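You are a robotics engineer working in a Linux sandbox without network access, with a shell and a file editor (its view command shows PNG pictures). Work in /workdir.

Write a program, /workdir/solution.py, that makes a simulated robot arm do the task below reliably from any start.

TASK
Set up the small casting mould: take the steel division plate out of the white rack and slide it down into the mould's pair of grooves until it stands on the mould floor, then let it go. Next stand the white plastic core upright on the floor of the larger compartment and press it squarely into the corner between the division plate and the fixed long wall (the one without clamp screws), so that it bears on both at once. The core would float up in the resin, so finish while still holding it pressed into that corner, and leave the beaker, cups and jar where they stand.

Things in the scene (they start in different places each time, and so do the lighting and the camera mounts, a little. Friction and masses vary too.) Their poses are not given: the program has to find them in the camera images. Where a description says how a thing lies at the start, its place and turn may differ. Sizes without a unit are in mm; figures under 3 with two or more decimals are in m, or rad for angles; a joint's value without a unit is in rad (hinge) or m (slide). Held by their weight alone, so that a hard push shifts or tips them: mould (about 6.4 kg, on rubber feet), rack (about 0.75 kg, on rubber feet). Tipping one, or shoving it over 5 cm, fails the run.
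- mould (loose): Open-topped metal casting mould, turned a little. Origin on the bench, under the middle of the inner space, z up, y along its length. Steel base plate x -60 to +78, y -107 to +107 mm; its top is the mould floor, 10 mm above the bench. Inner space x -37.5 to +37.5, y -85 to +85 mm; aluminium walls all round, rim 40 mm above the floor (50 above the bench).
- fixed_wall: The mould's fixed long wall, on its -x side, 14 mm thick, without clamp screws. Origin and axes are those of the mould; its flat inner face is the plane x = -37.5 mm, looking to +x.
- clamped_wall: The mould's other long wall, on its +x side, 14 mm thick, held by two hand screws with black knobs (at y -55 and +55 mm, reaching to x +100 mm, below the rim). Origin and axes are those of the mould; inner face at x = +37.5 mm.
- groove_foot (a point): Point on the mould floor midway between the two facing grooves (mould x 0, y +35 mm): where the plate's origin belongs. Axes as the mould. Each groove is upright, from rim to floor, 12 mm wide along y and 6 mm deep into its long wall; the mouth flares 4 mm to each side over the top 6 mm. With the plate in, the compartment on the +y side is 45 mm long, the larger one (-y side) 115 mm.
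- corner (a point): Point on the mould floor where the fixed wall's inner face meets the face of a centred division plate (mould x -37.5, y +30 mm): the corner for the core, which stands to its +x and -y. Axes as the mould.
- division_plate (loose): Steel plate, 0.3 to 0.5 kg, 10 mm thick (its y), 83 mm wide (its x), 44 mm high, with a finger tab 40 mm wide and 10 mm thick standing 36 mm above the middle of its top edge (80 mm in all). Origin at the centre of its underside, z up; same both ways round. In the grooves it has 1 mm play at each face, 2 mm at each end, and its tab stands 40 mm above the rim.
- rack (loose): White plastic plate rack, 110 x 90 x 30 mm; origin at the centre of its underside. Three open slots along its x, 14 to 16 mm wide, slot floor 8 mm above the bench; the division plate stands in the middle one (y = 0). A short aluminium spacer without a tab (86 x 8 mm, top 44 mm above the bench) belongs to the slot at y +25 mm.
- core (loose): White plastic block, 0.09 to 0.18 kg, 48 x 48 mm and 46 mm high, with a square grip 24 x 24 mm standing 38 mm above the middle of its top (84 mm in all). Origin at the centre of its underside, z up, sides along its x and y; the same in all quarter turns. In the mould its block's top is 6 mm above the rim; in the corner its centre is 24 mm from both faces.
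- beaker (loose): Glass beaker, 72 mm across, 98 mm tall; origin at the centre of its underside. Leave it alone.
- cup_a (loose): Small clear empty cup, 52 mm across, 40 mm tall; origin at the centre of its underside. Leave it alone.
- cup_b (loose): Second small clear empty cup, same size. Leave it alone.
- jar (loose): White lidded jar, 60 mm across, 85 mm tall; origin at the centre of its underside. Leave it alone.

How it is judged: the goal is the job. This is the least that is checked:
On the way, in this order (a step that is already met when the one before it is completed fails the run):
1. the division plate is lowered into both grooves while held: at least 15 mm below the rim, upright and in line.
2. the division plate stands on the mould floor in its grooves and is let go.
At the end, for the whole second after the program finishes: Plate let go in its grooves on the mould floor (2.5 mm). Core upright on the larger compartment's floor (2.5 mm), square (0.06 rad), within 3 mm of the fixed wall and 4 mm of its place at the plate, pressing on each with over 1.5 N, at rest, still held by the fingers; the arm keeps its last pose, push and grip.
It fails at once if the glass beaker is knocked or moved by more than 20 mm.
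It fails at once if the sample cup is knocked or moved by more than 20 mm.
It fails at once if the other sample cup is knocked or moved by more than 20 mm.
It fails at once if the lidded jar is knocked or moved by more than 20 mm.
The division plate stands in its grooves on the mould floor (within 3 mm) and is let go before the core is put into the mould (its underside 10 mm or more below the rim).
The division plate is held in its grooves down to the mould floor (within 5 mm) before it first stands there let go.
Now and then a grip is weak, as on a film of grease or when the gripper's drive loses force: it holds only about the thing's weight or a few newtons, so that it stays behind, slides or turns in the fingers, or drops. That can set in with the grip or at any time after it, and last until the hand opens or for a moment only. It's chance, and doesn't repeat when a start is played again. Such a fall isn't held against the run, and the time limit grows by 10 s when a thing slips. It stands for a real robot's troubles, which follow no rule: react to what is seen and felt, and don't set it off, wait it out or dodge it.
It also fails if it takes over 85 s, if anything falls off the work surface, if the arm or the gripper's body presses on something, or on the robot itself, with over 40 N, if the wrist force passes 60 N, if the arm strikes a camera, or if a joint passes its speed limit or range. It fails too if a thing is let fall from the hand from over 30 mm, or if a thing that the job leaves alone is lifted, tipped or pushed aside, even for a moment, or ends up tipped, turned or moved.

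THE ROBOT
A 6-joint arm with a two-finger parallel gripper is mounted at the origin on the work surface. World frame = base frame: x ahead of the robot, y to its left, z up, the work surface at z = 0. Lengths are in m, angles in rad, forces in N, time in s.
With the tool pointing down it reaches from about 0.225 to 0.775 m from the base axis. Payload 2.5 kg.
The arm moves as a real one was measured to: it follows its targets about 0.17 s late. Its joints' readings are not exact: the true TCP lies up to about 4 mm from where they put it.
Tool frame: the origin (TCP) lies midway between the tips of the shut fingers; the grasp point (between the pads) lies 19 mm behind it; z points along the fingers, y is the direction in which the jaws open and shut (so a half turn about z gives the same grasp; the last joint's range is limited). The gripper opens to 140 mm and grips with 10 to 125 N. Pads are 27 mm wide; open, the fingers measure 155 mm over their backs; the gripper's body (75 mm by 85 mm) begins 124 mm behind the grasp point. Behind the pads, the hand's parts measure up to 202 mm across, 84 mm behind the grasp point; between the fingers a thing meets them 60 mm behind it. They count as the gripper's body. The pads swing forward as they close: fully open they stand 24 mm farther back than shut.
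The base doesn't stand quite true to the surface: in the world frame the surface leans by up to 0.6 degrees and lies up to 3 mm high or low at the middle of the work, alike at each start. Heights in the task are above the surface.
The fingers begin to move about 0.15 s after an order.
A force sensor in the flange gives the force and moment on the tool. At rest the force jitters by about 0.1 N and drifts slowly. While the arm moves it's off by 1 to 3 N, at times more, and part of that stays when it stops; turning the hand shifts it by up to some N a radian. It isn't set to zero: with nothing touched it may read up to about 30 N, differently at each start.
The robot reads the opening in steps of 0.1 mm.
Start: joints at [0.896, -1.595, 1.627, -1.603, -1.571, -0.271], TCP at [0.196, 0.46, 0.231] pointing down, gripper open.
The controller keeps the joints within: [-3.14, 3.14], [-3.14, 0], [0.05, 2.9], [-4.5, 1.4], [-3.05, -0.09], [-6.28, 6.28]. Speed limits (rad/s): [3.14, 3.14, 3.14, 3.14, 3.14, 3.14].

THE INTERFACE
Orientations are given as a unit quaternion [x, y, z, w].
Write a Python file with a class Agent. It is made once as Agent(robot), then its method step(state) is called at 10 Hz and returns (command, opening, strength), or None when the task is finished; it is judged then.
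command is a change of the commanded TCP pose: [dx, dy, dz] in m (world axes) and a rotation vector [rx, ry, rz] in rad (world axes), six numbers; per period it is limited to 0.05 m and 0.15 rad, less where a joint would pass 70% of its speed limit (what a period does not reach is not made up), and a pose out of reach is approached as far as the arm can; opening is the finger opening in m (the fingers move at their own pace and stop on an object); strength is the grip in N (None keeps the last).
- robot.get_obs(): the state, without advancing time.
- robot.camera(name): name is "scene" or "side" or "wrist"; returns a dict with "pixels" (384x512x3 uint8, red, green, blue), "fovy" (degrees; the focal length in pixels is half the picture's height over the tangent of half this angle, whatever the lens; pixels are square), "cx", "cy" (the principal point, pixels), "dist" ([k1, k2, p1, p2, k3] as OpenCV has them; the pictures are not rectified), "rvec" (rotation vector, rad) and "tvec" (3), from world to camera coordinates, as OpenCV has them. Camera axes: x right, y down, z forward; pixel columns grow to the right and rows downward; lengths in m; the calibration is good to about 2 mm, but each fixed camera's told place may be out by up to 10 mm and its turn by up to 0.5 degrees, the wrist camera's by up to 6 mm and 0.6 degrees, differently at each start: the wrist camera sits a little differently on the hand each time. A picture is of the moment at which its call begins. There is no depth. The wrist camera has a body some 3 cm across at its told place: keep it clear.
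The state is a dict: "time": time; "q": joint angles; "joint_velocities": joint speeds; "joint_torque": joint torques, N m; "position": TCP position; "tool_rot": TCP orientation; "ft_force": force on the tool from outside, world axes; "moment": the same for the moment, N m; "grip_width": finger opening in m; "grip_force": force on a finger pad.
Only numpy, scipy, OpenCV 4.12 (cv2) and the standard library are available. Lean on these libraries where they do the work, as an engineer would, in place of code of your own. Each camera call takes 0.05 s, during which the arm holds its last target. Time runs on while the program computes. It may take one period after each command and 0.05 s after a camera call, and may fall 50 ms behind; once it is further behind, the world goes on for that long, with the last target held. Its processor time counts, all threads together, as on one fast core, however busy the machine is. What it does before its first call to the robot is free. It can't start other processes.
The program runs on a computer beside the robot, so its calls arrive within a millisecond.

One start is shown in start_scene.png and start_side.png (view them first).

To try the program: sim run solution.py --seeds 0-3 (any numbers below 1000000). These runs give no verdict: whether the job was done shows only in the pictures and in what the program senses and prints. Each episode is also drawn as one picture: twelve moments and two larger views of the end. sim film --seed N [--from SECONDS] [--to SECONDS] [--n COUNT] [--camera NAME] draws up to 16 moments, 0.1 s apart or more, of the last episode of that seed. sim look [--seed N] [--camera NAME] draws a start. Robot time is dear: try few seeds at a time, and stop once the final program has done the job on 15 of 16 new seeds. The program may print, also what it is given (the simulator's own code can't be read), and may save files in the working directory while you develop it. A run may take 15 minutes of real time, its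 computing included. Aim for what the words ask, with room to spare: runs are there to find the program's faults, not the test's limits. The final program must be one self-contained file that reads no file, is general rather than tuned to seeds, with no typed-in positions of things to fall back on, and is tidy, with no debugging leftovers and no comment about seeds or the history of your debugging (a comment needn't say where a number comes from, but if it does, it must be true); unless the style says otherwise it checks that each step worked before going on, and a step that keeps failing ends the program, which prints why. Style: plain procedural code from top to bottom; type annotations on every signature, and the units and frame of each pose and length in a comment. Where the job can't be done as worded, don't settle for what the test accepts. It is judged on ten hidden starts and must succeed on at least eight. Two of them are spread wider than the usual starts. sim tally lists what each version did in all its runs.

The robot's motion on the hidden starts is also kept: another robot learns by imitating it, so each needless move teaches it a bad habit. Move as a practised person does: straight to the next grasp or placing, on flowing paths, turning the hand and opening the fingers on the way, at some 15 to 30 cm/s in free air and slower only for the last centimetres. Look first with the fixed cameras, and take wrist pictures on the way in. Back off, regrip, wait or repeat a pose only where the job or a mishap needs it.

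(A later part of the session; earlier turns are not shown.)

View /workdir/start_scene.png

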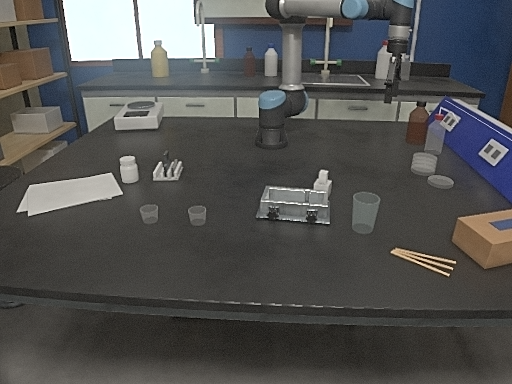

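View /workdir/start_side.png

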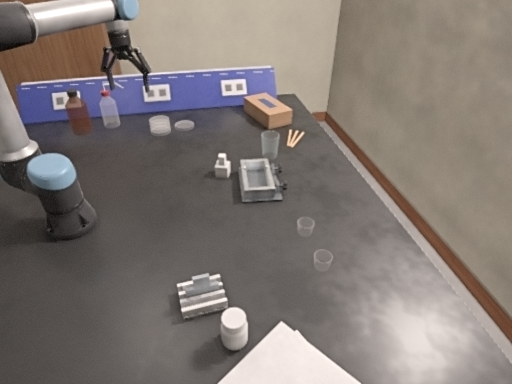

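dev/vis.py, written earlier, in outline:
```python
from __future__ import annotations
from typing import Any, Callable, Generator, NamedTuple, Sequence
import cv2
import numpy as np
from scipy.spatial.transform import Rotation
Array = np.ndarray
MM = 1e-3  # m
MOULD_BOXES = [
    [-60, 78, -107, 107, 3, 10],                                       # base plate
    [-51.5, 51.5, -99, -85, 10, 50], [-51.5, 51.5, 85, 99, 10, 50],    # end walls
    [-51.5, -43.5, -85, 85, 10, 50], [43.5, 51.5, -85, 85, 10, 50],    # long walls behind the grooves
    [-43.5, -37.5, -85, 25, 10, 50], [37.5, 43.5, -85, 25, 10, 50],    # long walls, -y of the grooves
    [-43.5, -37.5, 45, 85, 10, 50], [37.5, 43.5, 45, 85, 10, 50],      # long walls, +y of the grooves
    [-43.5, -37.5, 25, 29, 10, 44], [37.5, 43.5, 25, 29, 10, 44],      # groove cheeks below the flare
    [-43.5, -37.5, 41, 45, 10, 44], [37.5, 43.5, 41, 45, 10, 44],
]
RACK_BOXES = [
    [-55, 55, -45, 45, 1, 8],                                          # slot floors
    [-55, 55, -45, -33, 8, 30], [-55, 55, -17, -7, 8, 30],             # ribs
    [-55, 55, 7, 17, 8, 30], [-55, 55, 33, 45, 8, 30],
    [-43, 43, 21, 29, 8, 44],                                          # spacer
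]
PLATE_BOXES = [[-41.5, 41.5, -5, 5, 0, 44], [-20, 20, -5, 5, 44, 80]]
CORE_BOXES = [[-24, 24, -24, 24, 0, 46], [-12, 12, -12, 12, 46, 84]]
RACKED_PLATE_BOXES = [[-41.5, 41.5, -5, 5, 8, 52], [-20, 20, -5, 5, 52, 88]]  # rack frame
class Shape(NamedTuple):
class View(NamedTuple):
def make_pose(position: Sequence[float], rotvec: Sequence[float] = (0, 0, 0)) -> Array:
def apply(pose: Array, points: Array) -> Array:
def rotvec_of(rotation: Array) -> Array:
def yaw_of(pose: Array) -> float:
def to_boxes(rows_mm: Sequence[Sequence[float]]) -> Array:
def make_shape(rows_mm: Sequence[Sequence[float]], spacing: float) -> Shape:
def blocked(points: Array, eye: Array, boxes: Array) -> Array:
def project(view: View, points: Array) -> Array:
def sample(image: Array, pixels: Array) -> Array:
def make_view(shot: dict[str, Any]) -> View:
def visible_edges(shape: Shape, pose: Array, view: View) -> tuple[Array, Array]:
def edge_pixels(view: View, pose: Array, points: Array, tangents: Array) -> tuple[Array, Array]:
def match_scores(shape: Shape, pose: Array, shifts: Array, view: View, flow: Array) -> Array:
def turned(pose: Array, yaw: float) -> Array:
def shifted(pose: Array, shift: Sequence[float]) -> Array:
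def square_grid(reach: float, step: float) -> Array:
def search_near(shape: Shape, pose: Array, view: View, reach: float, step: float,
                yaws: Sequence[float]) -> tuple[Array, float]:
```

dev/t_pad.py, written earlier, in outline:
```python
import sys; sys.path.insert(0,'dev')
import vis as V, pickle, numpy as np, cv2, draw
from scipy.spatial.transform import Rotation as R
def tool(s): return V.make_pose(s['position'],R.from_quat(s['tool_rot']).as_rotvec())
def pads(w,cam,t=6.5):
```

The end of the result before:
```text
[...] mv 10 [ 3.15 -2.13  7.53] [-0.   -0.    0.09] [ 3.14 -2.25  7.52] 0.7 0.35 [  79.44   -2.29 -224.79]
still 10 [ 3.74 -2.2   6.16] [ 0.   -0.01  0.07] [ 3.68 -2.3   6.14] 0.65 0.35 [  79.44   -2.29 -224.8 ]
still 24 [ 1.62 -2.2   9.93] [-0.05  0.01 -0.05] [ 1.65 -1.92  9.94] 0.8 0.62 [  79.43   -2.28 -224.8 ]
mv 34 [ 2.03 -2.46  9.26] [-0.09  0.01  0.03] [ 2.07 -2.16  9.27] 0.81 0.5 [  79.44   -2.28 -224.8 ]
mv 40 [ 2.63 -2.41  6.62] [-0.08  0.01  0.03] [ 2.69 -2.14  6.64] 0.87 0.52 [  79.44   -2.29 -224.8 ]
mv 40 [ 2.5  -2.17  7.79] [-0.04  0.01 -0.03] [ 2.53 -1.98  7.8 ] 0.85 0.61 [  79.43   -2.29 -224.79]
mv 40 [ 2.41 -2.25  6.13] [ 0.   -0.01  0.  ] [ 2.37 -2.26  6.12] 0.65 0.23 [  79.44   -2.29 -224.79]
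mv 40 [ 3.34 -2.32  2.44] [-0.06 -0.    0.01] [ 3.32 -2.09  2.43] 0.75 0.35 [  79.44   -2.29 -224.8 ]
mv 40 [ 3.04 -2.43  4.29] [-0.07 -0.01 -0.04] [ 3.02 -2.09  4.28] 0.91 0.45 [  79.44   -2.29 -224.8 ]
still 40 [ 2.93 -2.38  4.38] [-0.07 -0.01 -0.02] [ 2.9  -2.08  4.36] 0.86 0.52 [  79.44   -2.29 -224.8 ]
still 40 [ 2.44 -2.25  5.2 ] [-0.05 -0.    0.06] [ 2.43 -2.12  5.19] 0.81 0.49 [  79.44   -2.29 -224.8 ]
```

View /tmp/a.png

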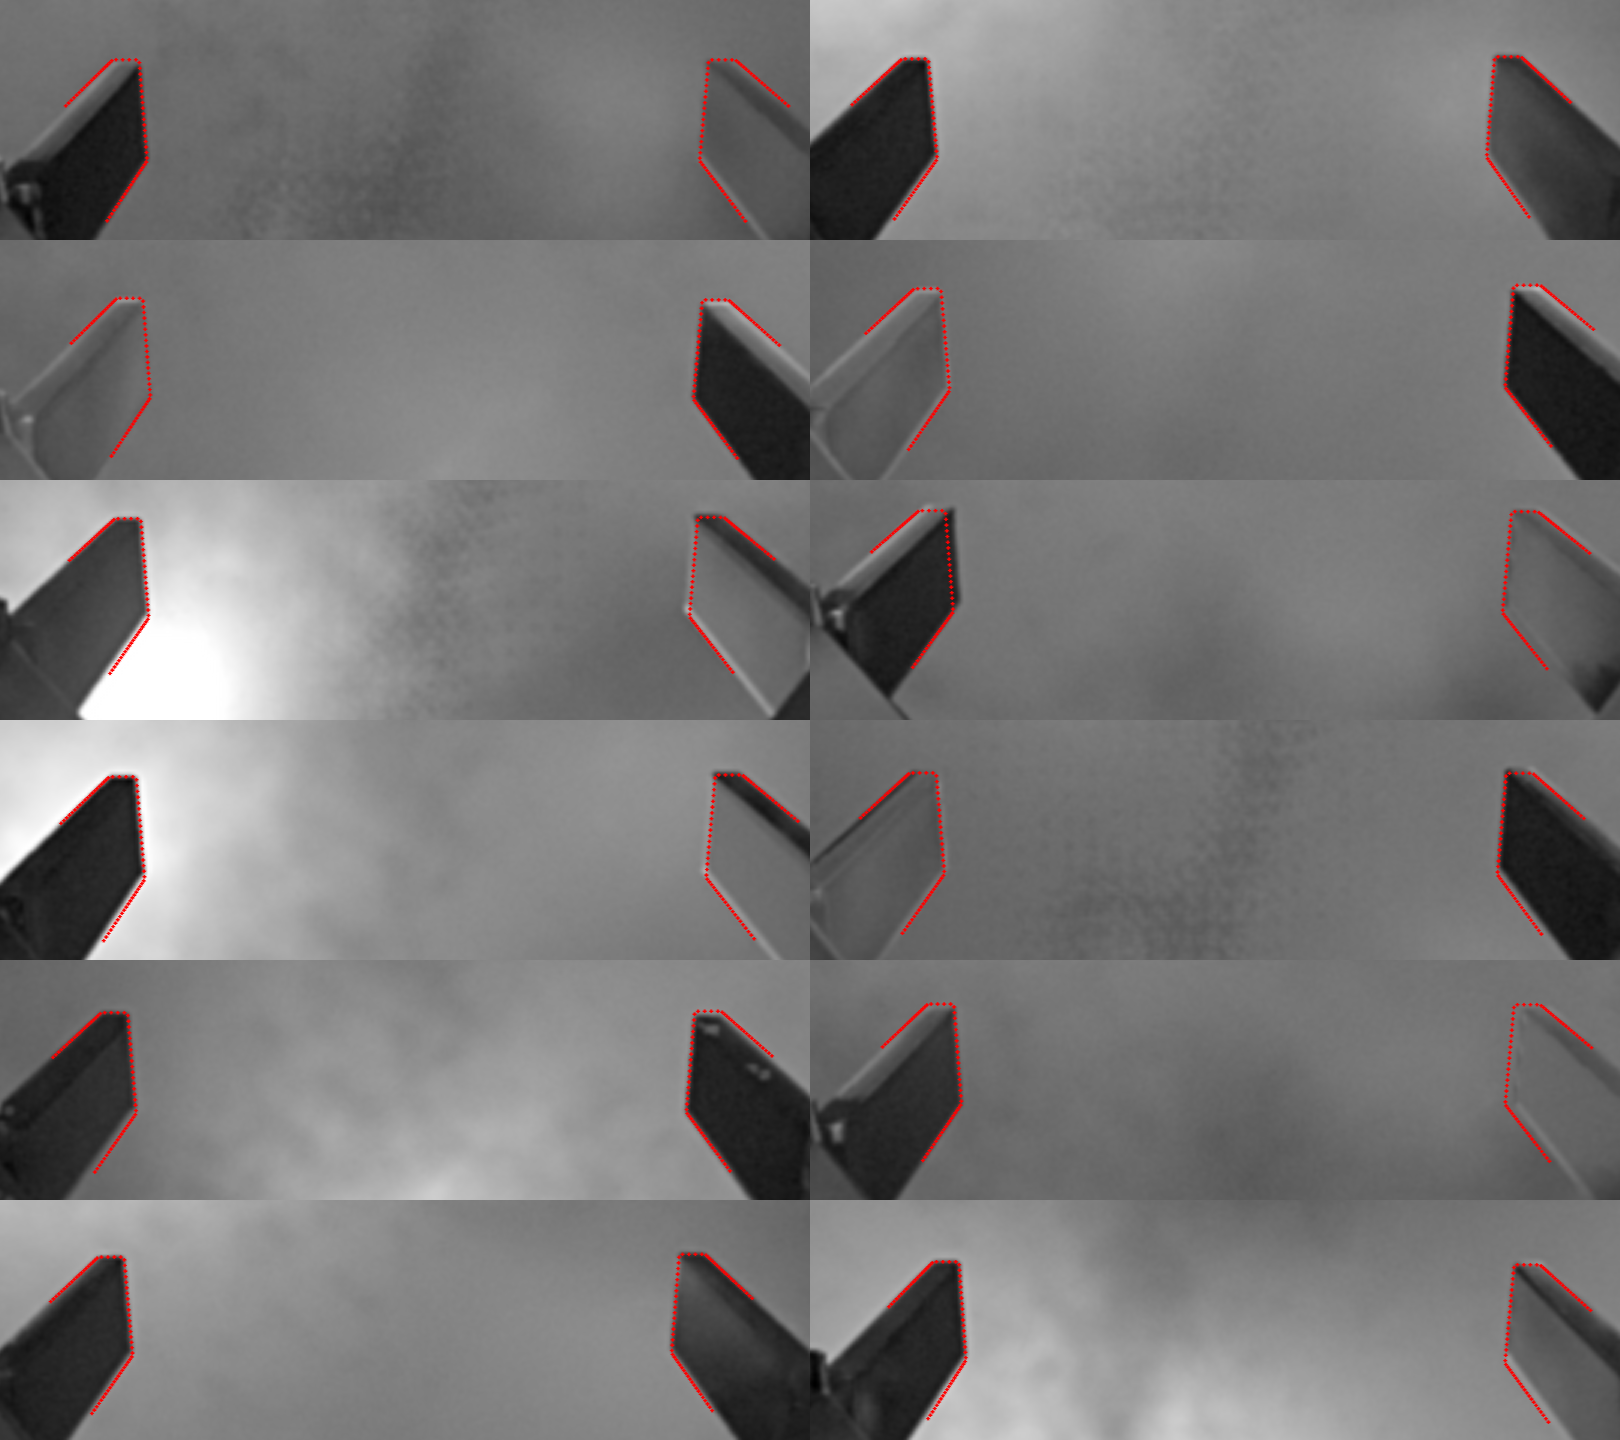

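```bash
cd /workdir; cat > dev/t_coarse.py <<'E'
import sys,glob; sys.path.insert(0,'dev')
import vis as V, pickle, numpy as np, cv2, draw, time
from vis import *
np.set_printoptions(precision=3,suppress=True,linewidth=200)
SH={'mould':(make_shape(MOULD_BOXES[:3]+[[-51.5,-37.5,-85,85,10,50],[37.5,51.5,-85,85,10,50]],.016),np.arange(-.9,.91,.1)),
 'rack':(make_shape(RACK_BOXES+RACKED_PLATE_BOXES,.02),np.arange(-1.57,1.57,.157)),
 'core':(make_shape(CORE_BOXES,.009),np.arange(-.785,.78,.196))}
STEP=.008
xs=np.arange(.24,.80,STEP); ys=np.arange(-.52,.52,STEP)
G=np.stack(np.meshgrid(xs,ys,[0.],indexing='ij'),-1).reshape(-1,3)
def survey(views):
    flows=[cv2.GaussianBlur(v.flow,(0,0),1.0) for v in views]
    free=(np.hypot(G[:,0],G[:,1])<.8)
    busy=[]
    for v in views:
        e=cv2.blur(np.linalg.norm(v.flow,axis=2),(15,15))
        b=sample(e,project(v,G+(0,0,.035))[None])[0].reshape(len(xs),-1)
        busy.append(cv2.dilate(b,np.ones((3,3))).ravel())
    b=np.minimum(*busy); 
    free&=b>np.quantile(b,.75)
    out={}
    for name,(sh,yaws) in SH.items():
        maps=np.zeros((2,len(yaws),len(G)),np.float32)
        for band in np.array_split(np.arange(len(ys)),3):
            idx=np.flatnonzero(free&(G[:,1]>=ys[band[0]])&(G[:,1]<=ys[band[-1]]))
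            if not len(idx): continue
            c=G[idx].mean(0)
            for k,yaw in enumerate(yaws):
                for j,(v,f) in enumerate(zip(views,flows)):
                    maps[j,k,idx]=match_scores(sh,make_pose(c,(0,0,yaw)),G[idx]-c,v,f)
        maps=maps.reshape(2,len(yaws),len(xs),len(ys))
        tot=np.array([cv2.dilate(a,np.ones((7,5)))+b for a,b in zip(*maps)])
        cands=[]
        for _ in range(3):
            k,i,j=np.unravel_index(tot.argmax(),tot.shape); p=make_pose((xs[i],ys[j],0),(0,0,yaws[k])); s0=tot.max()
            tot[:,max(i-6,0):i+7,max(j-6,0):j+7]=0
            r=[search_near(sh,p,v,re,.003,np.arange(-2,3)*.05) for v,re in zip(views,(.024,.009))]
            cands.append((r[0][1]+r[1][1],s0,r,b.reshape(len(xs),-1)[i,j]/np.quantile(b,.75)))
        cands.sort(key=lambda c:-c[0]); r=cands[0][2]
        print('  ',name,r[1][0][:2,3],round(yaw_of(r[1][0]),2),'d',(r[0][0]-r[1][0])[:2,3]*1e3,round(yaw_of(r[0][0])-yaw_of(r[1][0]),2),np.array([r[0][1],r[1][1]]),np.array([c[0] for c in cands]),np.array([c[1] for c in cands]),round(cands[0][3],1))
        out[name]=r
        loc=apply(np.linalg.inv(r[1][0]),G); lo=sh.boxes[...,0].min(0)-.02; hi=sh.boxes[...,1].max(0)+.02
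        free&=~((loc>lo)&(loc<hi)).all(1)
    return out
ims=[]
for i in range(12):
    d=pickle.load(open(f'data/s{i}.pkl','rb')); t=time.process_time()
    views=[make_view(d[n]) for n in ('scene','side')]
    o=survey(views); print(i,time.process_time()-t)
    ims.append(np.hstack([draw.overlay(V,views[j],[(SH[n][0],o[n][j][0])],k=2,pad=42) for n in SH for j in (0,1)]))
cv2.imwrite('/tmp/a.png',draw.grid(ims,2))
E
OMP_NUM_THREADS=1 OPENBLAS_NUM_THREADS=1 python3 dev/t_coarse.py
```

View /tmp/a.png

```text
   mould [0.469 0.005] -0.4 d [-15.   3.] 0.0 [0.402 0.478] [0.88  0.488 0.44 ] [0.806 0.398 0.362] 1.6
   rack [ 0.592 -0.165] 0.31 d [-15.   3.] 0.0 [0.4   0.286] [0.686 0.358 0.338] [0.539 0.256 0.265] 1.9
   core [0.544 0.275] -0.2 d [-21.  12.] 0.05 [0.28  0.293] [0.574 0.371 0.314] [0.448 0.3   0.266] 2.0
0 0.530373328
   mould [0.608 0.051] 0.35 d [24. 18.] 0.0 [0.478 0.447] [0.925 0.606 0.513] [0.839 0.504 0.444] 1.4
   rack [ 0.496 -0.44 ] -0.16 d [24. 12.] 0.1 [0.311 0.417] [0.729 0.371 0.341] [0.642 0.288 0.291] 1.6
   core [0.557 0.274] -0.0 d [21. 18.] 0.0 [0.381 0.372] [0.753 0.416 0.322] [0.582 0.282 0.277] 2.1
1 0.42434664
   mould [0.509 0.029] -0.3 d [12.  6.] 0.0 [0.393 0.502] [0.895 0.488 0.464] [0.845 0.433 0.385] 1.8
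   rack [ 0.512 -0.192] -0.31 d [3. 3.] 0.0 [0.355 0.311] [0.666 0.283 0.256] [0.579 0.262 0.239] 3.2
   core [0.605 0.341] -0.1 d [6. 3.] 0.05 [0.432 0.232] [0.665 0.436 0.428] [0.55  0.369 0.366] 3.0
2 0.41730933700000006
   mould [0.475 0.027] 0.05 d [18.  9.] 0.0 [0.523 0.474] [0.996 0.62  0.489] [0.861 0.537 0.438] 2.4
   rack [ 0.579 -0.392] -0.11 d [12.  6.] 0.05 [0.375 0.362] [0.736 0.366 0.343] [0.611 0.315 0.276] 2.8
   core [0.493 0.32 ] 0.44 d [12. 15.] 0.0 [0.426 0.208] [0.634 0.484 0.325] [0.546 0.409 0.293] 2.9
3 0.3917136069999998
   mould [ 0.525 -0.083] -0.3 d [-9.  0.] -0.05 [0.521 0.453] [0.973 0.538 0.474] [0.901 0.448 0.409] 1.5
   rack [ 0.528 -0.365] -0.26 d [-9. -3.] 0.05 [0.373 0.394] [0.767 0.357 0.33 ] [0.636 0.252 0.252] 1.9
   core [0.565 0.213] -0.39 d [-12.   6.] -0.05 [0.256 0.452] [0.707 0.314 0.288] [0.567 0.261 0.252] 1.9
4 0.41904943900000013
   mould [ 0.552 -0.027] -0.15 d [  6. -12.] 0.0 [0.423 0.57 ] [0.993 0.619 0.54 ] [0.895 0.465 0.464] 1.9
   rack [0.406 0.197] -0.36 d [-9.  6.] 0.0 [0.371 0.287] [0.658 0.324 0.313] [0.55  0.267 0.261] 2.8
   core [ 0.44  -0.187] -0.29 d [-3. -9.] -0.05 [0.371 0.415] [0.786 0.393 0.33 ] [0.654 0.371 0.284] 2.6
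5 0.4171052780000002
   mould [ 0.624 -0.112] -0.1 d [ 6. -9.] 0.0 [0.604 0.494] [1.097 0.588 0.554] [1.037 0.482 0.477] 1.6
   rack [0.651 0.28 ] -0.42 d [ 0. -9.] 0.0 [0.408 0.325] [0.734 0.404 0.387] [0.579 0.318 0.303] 2.9
   core [ 0.459 -0.248] 0.15 d [12. -9.] 0.1 [0.26  0.492] [0.752 0.39  0.328] [0.588 0.267 0.273] 2.8
6 0.40629033299999984
   mould [0.531 0.126] -0.2 d [6. 3.] 0.0 [0.482 0.496] [0.978 0.597 0.483] [0.875 0.498 0.386] 1.7
   rack [ 0.443 -0.349] 0.47 d [-12.   0.] -0.05 [0.422 0.428] [0.85  0.418 0.361] [0.712 0.338 0.33 ] 2.3
   core [0.467 0.413] 0.49 d [-3.  9.] -0.05 [0.427 0.328] [0.755 0.403 0.349] [0.622 0.357 0.276] 2.2
7 0.4015005819999997
   mould [0.616 0.082] 0.2 d [24. 18.] 0.0 [0.362 0.437] [0.799 0.52  0.427] [0.736 0.437 0.328] 1.6
   rack [0.586 0.365] -0.37 d [30.  9.] 0.0 [0.389 0.351] [0.74  0.443 0.394] [0.598 0.334 0.336] 2.5
   core [ 0.368 -0.339] -0.44 d [24. 18.] -0.05 [0.226 0.486] [0.712 0.392 0.351] [0.627 0.332 0.3  ] 2.3
8 0.4017044109999999
   mould [ 0.616 -0.123] 0.2 d [18.  6.] 0.0 [0.449 0.518] [0.968 0.568 0.566] [0.892 0.497 0.44 ] 1.7
   rack [0.448 0.285] 0.47 d [ 9. 15.] 0.05 [0.291 0.293] [0.584 0.32  0.3  ] [0.503 0.251 0.248] 2.5
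   core [ 0.509 -0.341] 0.64 d [18.  9.] -0.1 [0.447 0.339] [0.785 0.365 0.302] [0.634 0.323 0.255] 2.4
9 0.4106345850000004
   mould [0.627 0.102] -0.25 d [15. -6.] 0.0 [0.481 0.464] [0.945 0.54  0.424] [0.813 0.448 0.365] 1.4
   rack [ 0.528 -0.168] 0.74 d [ 9. -3.] -0.05 [0.325 0.352] [0.677 0.322 0.317] [0.548 0.272 0.272] 2.4
   core [0.456 0.213] -0.59 d [ 15. -12.] 0.05 [0.207 0.336] [0.542 0.342 0.326] [0.471 0.302 0.238] 1.8
10 0.4072665330000005
   mould [0.482 0.101] -0.35 d [  3. -15.] 0.0 [0.487 0.398] [0.884 0.492 0.428] [0.814 0.396 0.374] 2.1
   rack [0.384 0.435] -0.36 d [ -3. -24.] 0.0 [0.36  0.246] [0.607 0.368 0.265] [0.485 0.313 0.252] 2.5
   core [ 0.435 -0.355] 0.49 d [ -3. -12.] -0.1 [0.376 0.451] [0.827 0.365 0.338] [0.578 0.331 0.299] 2.7
11 0.41724869700000067
```

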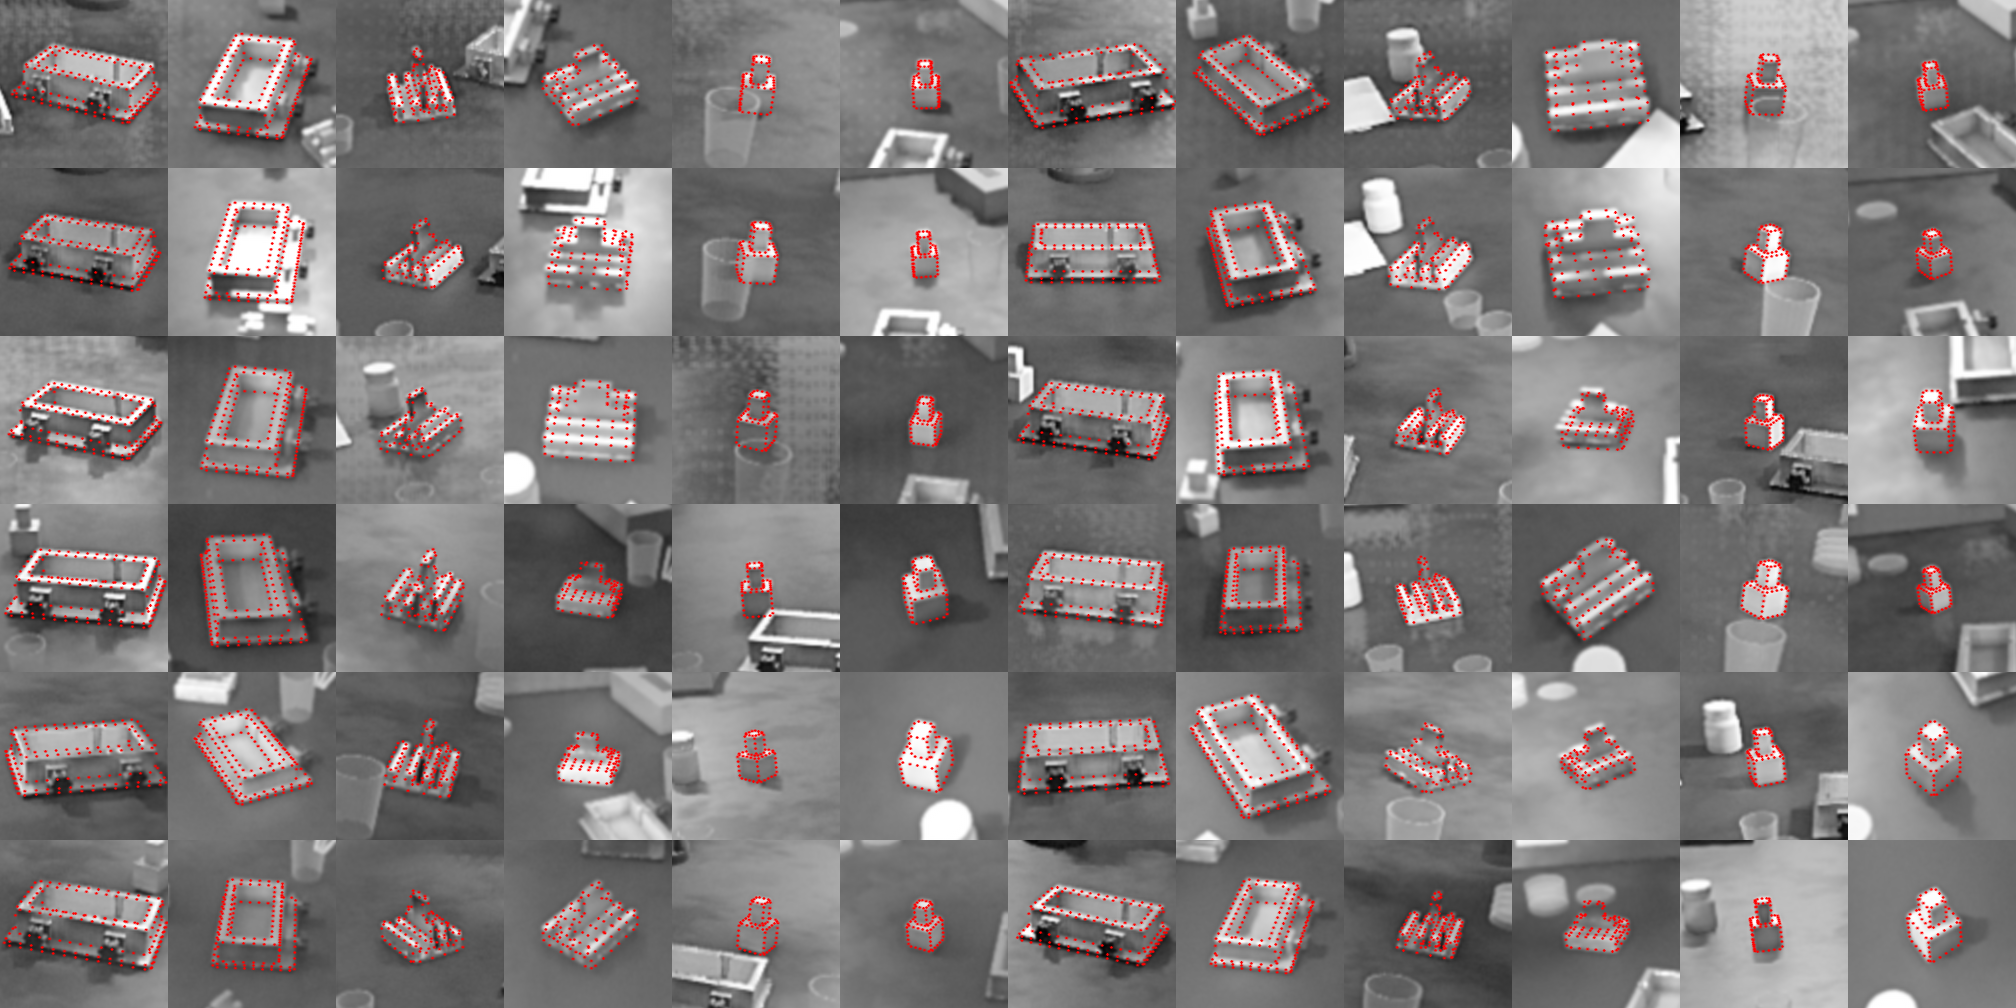

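```bash
cd /workdir; cat > dev/t_wrist.py <<'E'
import sys,glob; sys.path.insert(0,'dev')
import vis as V, pickle, numpy as np, cv2, draw, time
from vis import *
from t_pad import calib,tool
log,pics=pickle.load(open('data/p1.pkl','rb'))
true,mount,*_=calib(pics[0][2],pics[0][1])
M=make_shape(MOULD_BOXES,.005); RK=make_shape(RACK_BOXES,.005); P=make_shape(PLATE_BOXES,.002); C=make_shape(CORE_BOXES,.002)
def hand(w):
    h=w*500; return to_boxes([[-15,15,s*a,s*b,z0,z1][:2]+sorted([s*a,s*b])+[z0,z1] for s in(1,-1) for a,b,z0,z1 in((h-1,h+9,-70,1),)]+[[-22,22,-90,90,-150,-50]])
g={'m':make_pose((.469,.005,0),(0,0,-.4)),'r':make_pose((.592,-.165,0),(0,0,.31)),'c':make_pose((.544,.275,0),(0,0,-.2))}
ims=[];big=[]
out={k:[] for k in 'mrcp'}
for n,(tag,s,c) in enumerate(pics):
    t=time.process_time()
    v=make_view(c)._replace(pose=tool(s)@true,blockers=((hand(s['grip_width']),tool(s)),))
    t1=time.process_time()-t
    for k,sh in (('m',M),('r',RK),('c',C)):
        vv=v
        if k=='r': vv=v._replace(blockers=v.blockers+((to_boxes(RACKED_PLATE_BOXES),g['r']),))
        px=project(v,g[k][:3,3])
        if not(30<px[0]<480 and 20<px[1]<260): continue
        t=time.process_time()
        p,sc=search_near(sh,g[k],vv,.021,.0025,np.arange(-2,3)*.04); t2=time.process_time()-t
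        p,share=fit_pose(sh,p,[vv],[.01,.01,.005,.005,.005,.1])
        out[k].append((n,tag,(s['position']*1e3).round(),p[:3,3]*1e3,np.degrees(rotvec_of(p)),round(sc,2),round(share,2),round(t1,3),round(t2,3),round(time.process_time()-t,3)))
        if k=='r':
            vp=v._replace(blockers=v.blockers+((RK.boxes,p),))
            q,sc=search_near(P,shifted(p,(0,0,.008)),vp,.008,.001,[0]); q,share=fit_pose(P,q,[vp],[.005,.005,.0005,.002,.002,.02])
            out['p'].append((n,tag,q[:3,3]*1e3,(np.linalg.inv(p)@q)[:3,3]*1e3,np.degrees(rotvec_of(q)),round(sc,2),round(share,2)))
            if n in(12,22,19): ims.append(draw.overlay(V,vv,[(sh,p),(P,q)],k=4.5,pad=70))
        if k=='m' and n in(13,14,7): big.append(draw.overlay(V,vv,[(sh,p)],k=2.625,pad=120))
for k in out:
    print(k)
    for o in out[k]: print(*o)
cv2.imwrite('/tmp/a.png',draw.grid(ims+big,3))
E
OMP_NUM_THREADS=1 OPENBLAS_NUM_THREADS=1 python3 dev/t_wrist.py
```

View /tmp/a.png

```text
m
5 mv [433. 334. 163.] [468.66  13.65  -0.93] [  0.04   0.01 -20.28] 0.51 0.54 0.003 0.011 0.015
6 mv [498. 299. 144.] [469.25  13.03  -4.22] [ -0.01   0.06 -21.55] 0.51 0.7 0.003 0.012 0.016
7 still [545. 273. 130.] [470.32  12.44  -4.15] [ -0.03   0.03 -21.63] 0.54 0.7 0.004 0.011 0.015
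8 mv [544. 270. 130.] [470.25  12.24  -4.39] [ -0.03   0.03 -21.63] 0.54 0.71 0.006 0.011 0.015
9 mv [534. 234. 130.] [469.7   11.89  -4.5 ] [ -0.03   0.11 -21.92] 0.51 0.75 0.003 0.013 0.017
10 mv [514. 164. 130.] [469.32  11.79  -3.43] [ -0.01   0.28 -22.11] 0.47 0.65 0.003 0.015 0.02
11 mv [491.  85. 130.] [469.74  11.51  -4.66] [  0.12   0.2  -22.16] 0.44 0.64 0.004 0.017 0.022
12 mv [473.  23. 130.] [470.12  11.31  -2.19] [  0.05   0.24 -22.18] 0.44 0.61 0.004 0.017 0.022
13 still [466.   0. 130.] [470.33  11.58  -3.82] [  0.1    0.18 -21.99] 0.37 0.61 0.006 0.017 0.022
14 still [466.  -0.  70.] [472.15  10.76  -3.4 ] [  0.11  -0.13 -22.09] 0.49 0.83 0.005 0.015 0.019
15 mv [467.  -1.  71.] [472.07  10.85  -3.34] [  0.1   -0.13 -22.01] 0.5 0.86 0.005 0.014 0.019
16 mv [478. -17.  79.] [472.15  10.99  -3.59] [  0.1   -0.08 -22.09] 0.53 0.7 0.003 0.014 0.019
17 mv [502. -51.  97.] [472.8   13.26  -2.13] [  0.     0.03 -21.94] 0.52 0.64 0.005 0.014 0.018
22 still [ 587. -171.  110.] [471.61   9.79   0.95] [  0.11   0.18 -21.97] 0.37 0.65 0.005 0.014 0.019
r
11 mv [491.  85. 130.] [ 596.02 -154.34   -6.37] [ 0.03  0.11 19.47] 0.48 0.72 0.004 0.009 0.013
12 mv [473.  23. 130.] [ 596.34 -154.81   -6.16] [ 0.03  0.03 19.59] 0.45 0.76 0.004 0.01 0.014
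13 still [466.   0. 130.] [ 596.55 -154.92   -5.83] [ 0.03  0.02 19.34] 0.45 0.71 0.006 0.011 0.014
14 still [466.  -0.  70.] [ 598.11 -155.72   -3.02] [ 0.05 -0.01 19.24] 0.5 0.68 0.005 0.009 0.012
15 mv [467.  -1.  71.] [ 597.87 -155.67   -2.75] [ 0.05  0.   19.24] 0.51 0.71 0.005 0.009 0.013
16 mv [478. -17.  79.] [ 597.54 -155.44   -2.07] [ 0.07 -0.02 19.32] 0.51 0.78 0.003 0.01 0.014
17 mv [502. -51.  97.] [ 598.09 -155.29   -3.54] [ 0.06  0.03 19.31] 0.56 0.8 0.005 0.012 0.016
18 mv [531. -92. 119.] [ 598.02 -154.82   -3.15] [ 0.17  0.02 19.39] 0.6 0.75 0.003 0.012 0.016
19 mv [ 559. -132.  139.] [ 597.78 -154.7    -3.31] [ 0.03  0.01 19.41] 0.54 0.65 0.004 0.012 0.016
20 mv [ 580. -161.  155.] [ 597.4  -154.33   -4.79] [ 0.08  0.01 19.41] 0.51 0.73 0.004 0.012 0.016
21 still [ 587. -171.  160.] [ 597.28 -154.48   -4.47] [ 0.07  0.06 19.48] 0.52 0.7 0.003 0.011 0.016
22 still [ 587. -171.  110.] [ 597.22 -156.32   -4.29] [-0.01  0.03 19.89] 0.49 0.7 0.005 0.011 0.015
c
3 mv [283. 414. 206.] [539.09 286.23  -4.73] [ -0.07   0.07 -10.46] 0.51 0.84 0.003 0.008 0.012
4 mv [357. 375. 185.] [540.52 286.72  -3.16] [ -0.01   0.16 -10.24] 0.51 0.83 0.003 0.009 0.012
5 mv [433. 334. 163.] [542.12 286.52  -3.02] [ 0.11  0.17 -9.85] 0.49 0.68 0.003 0.009 0.012
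6 mv [498. 299. 144.] [543.21 286.29  -2.64] [ -0.     0.21 -10.3 ] 0.49 0.75 0.003 0.009 0.012
7 still [545. 273. 130.] [543.64 286.44  -2.81] [  0.05   0.2  -10.32] 0.37 0.8 0.004 0.008 0.011
8 mv [544. 270. 130.] [543.68 286.35  -2.53] [ 0.09  0.19 -9.91] 0.38 0.76 0.006 0.007 0.011
9 mv [534. 234. 130.] [543.51 286.43  -3.49] [  0.24   0.15 -10.63] 0.46 0.84 0.003 0.008 0.011
10 mv [514. 164. 130.] [543.5  287.43  -5.2 ] [ 0.19  0.05 -9.55] 0.45 0.9 0.003 0.008 0.012
11 mv [491.  85. 130.] [544.17 287.35  -2.7 ] [ 0.18  0.1  -9.39] 0.53 0.85 0.004 0.009 0.012
12 mv [473.  23. 130.] [544.24 288.01  -2.52] [ 0.08  0.09 -8.78] 0.49 0.74 0.004 0.007 0.01
13 still [466.   0. 130.] [544.2  287.15  -0.65] [ 0.04  0.03 -8.24] 0.42 0.65 0.006 0.006 0.009
p
11 mv [ 588.96 -157.51    1.6 ] [-7.73 -0.63  7.96] [ 0.04  0.11 18.98] 0.24 0.65
12 mv [ 589.12 -157.3     1.9 ] [-7.64  0.08  8.06] [ 0.05  0.04 20.29] 0.26 0.59
13 still [ 589.66 -157.3     2.2 ] [-7.3   0.04  8.03] [ 0.03  0.02 19.56] 0.39 0.73
14 still [ 590.6  -157.95    4.99] [-7.82  0.37  8.01] [ 0.07 -0.02 19.67] 0.24 0.79
15 mv [ 590.34 -157.88    5.19] [-7.83  0.4   7.94] [ 0.05 -0.01 19.53] 0.24 0.76
16 mv [ 590.21 -157.45    5.86] [-7.57  0.54  7.93] [ 0.08 -0.02 19.64] 0.24 0.68
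17 mv [ 590.83 -157.63    4.44] [-7.63  0.2   7.98] [ 0.07  0.04 19.6 ] 0.31 0.77
18 mv [ 590.75 -157.19    4.79] [-7.65  0.2   7.94] [ 0.12  0.01 19.55] 0.47 0.67
19 mv [ 590.47 -157.35    4.65] [-7.77 -0.07  7.96] [ 0.07  0.01 19.08] 0.49 0.6
20 mv [ 590.27 -157.86    3.27] [-7.91 -0.95  8.06] [ 0.03 -0.   20.12] 0.34 0.63
21 still [ 590.09 -157.62    3.56] [-7.83 -0.56  8.03] [ 0.03  0.04 19.52] 0.32 0.62
22 still [ 597.04 -156.18    3.71] [-0.13  0.19  8.  ] [ 0.    0.02 20.85] 0.46 0.69
```

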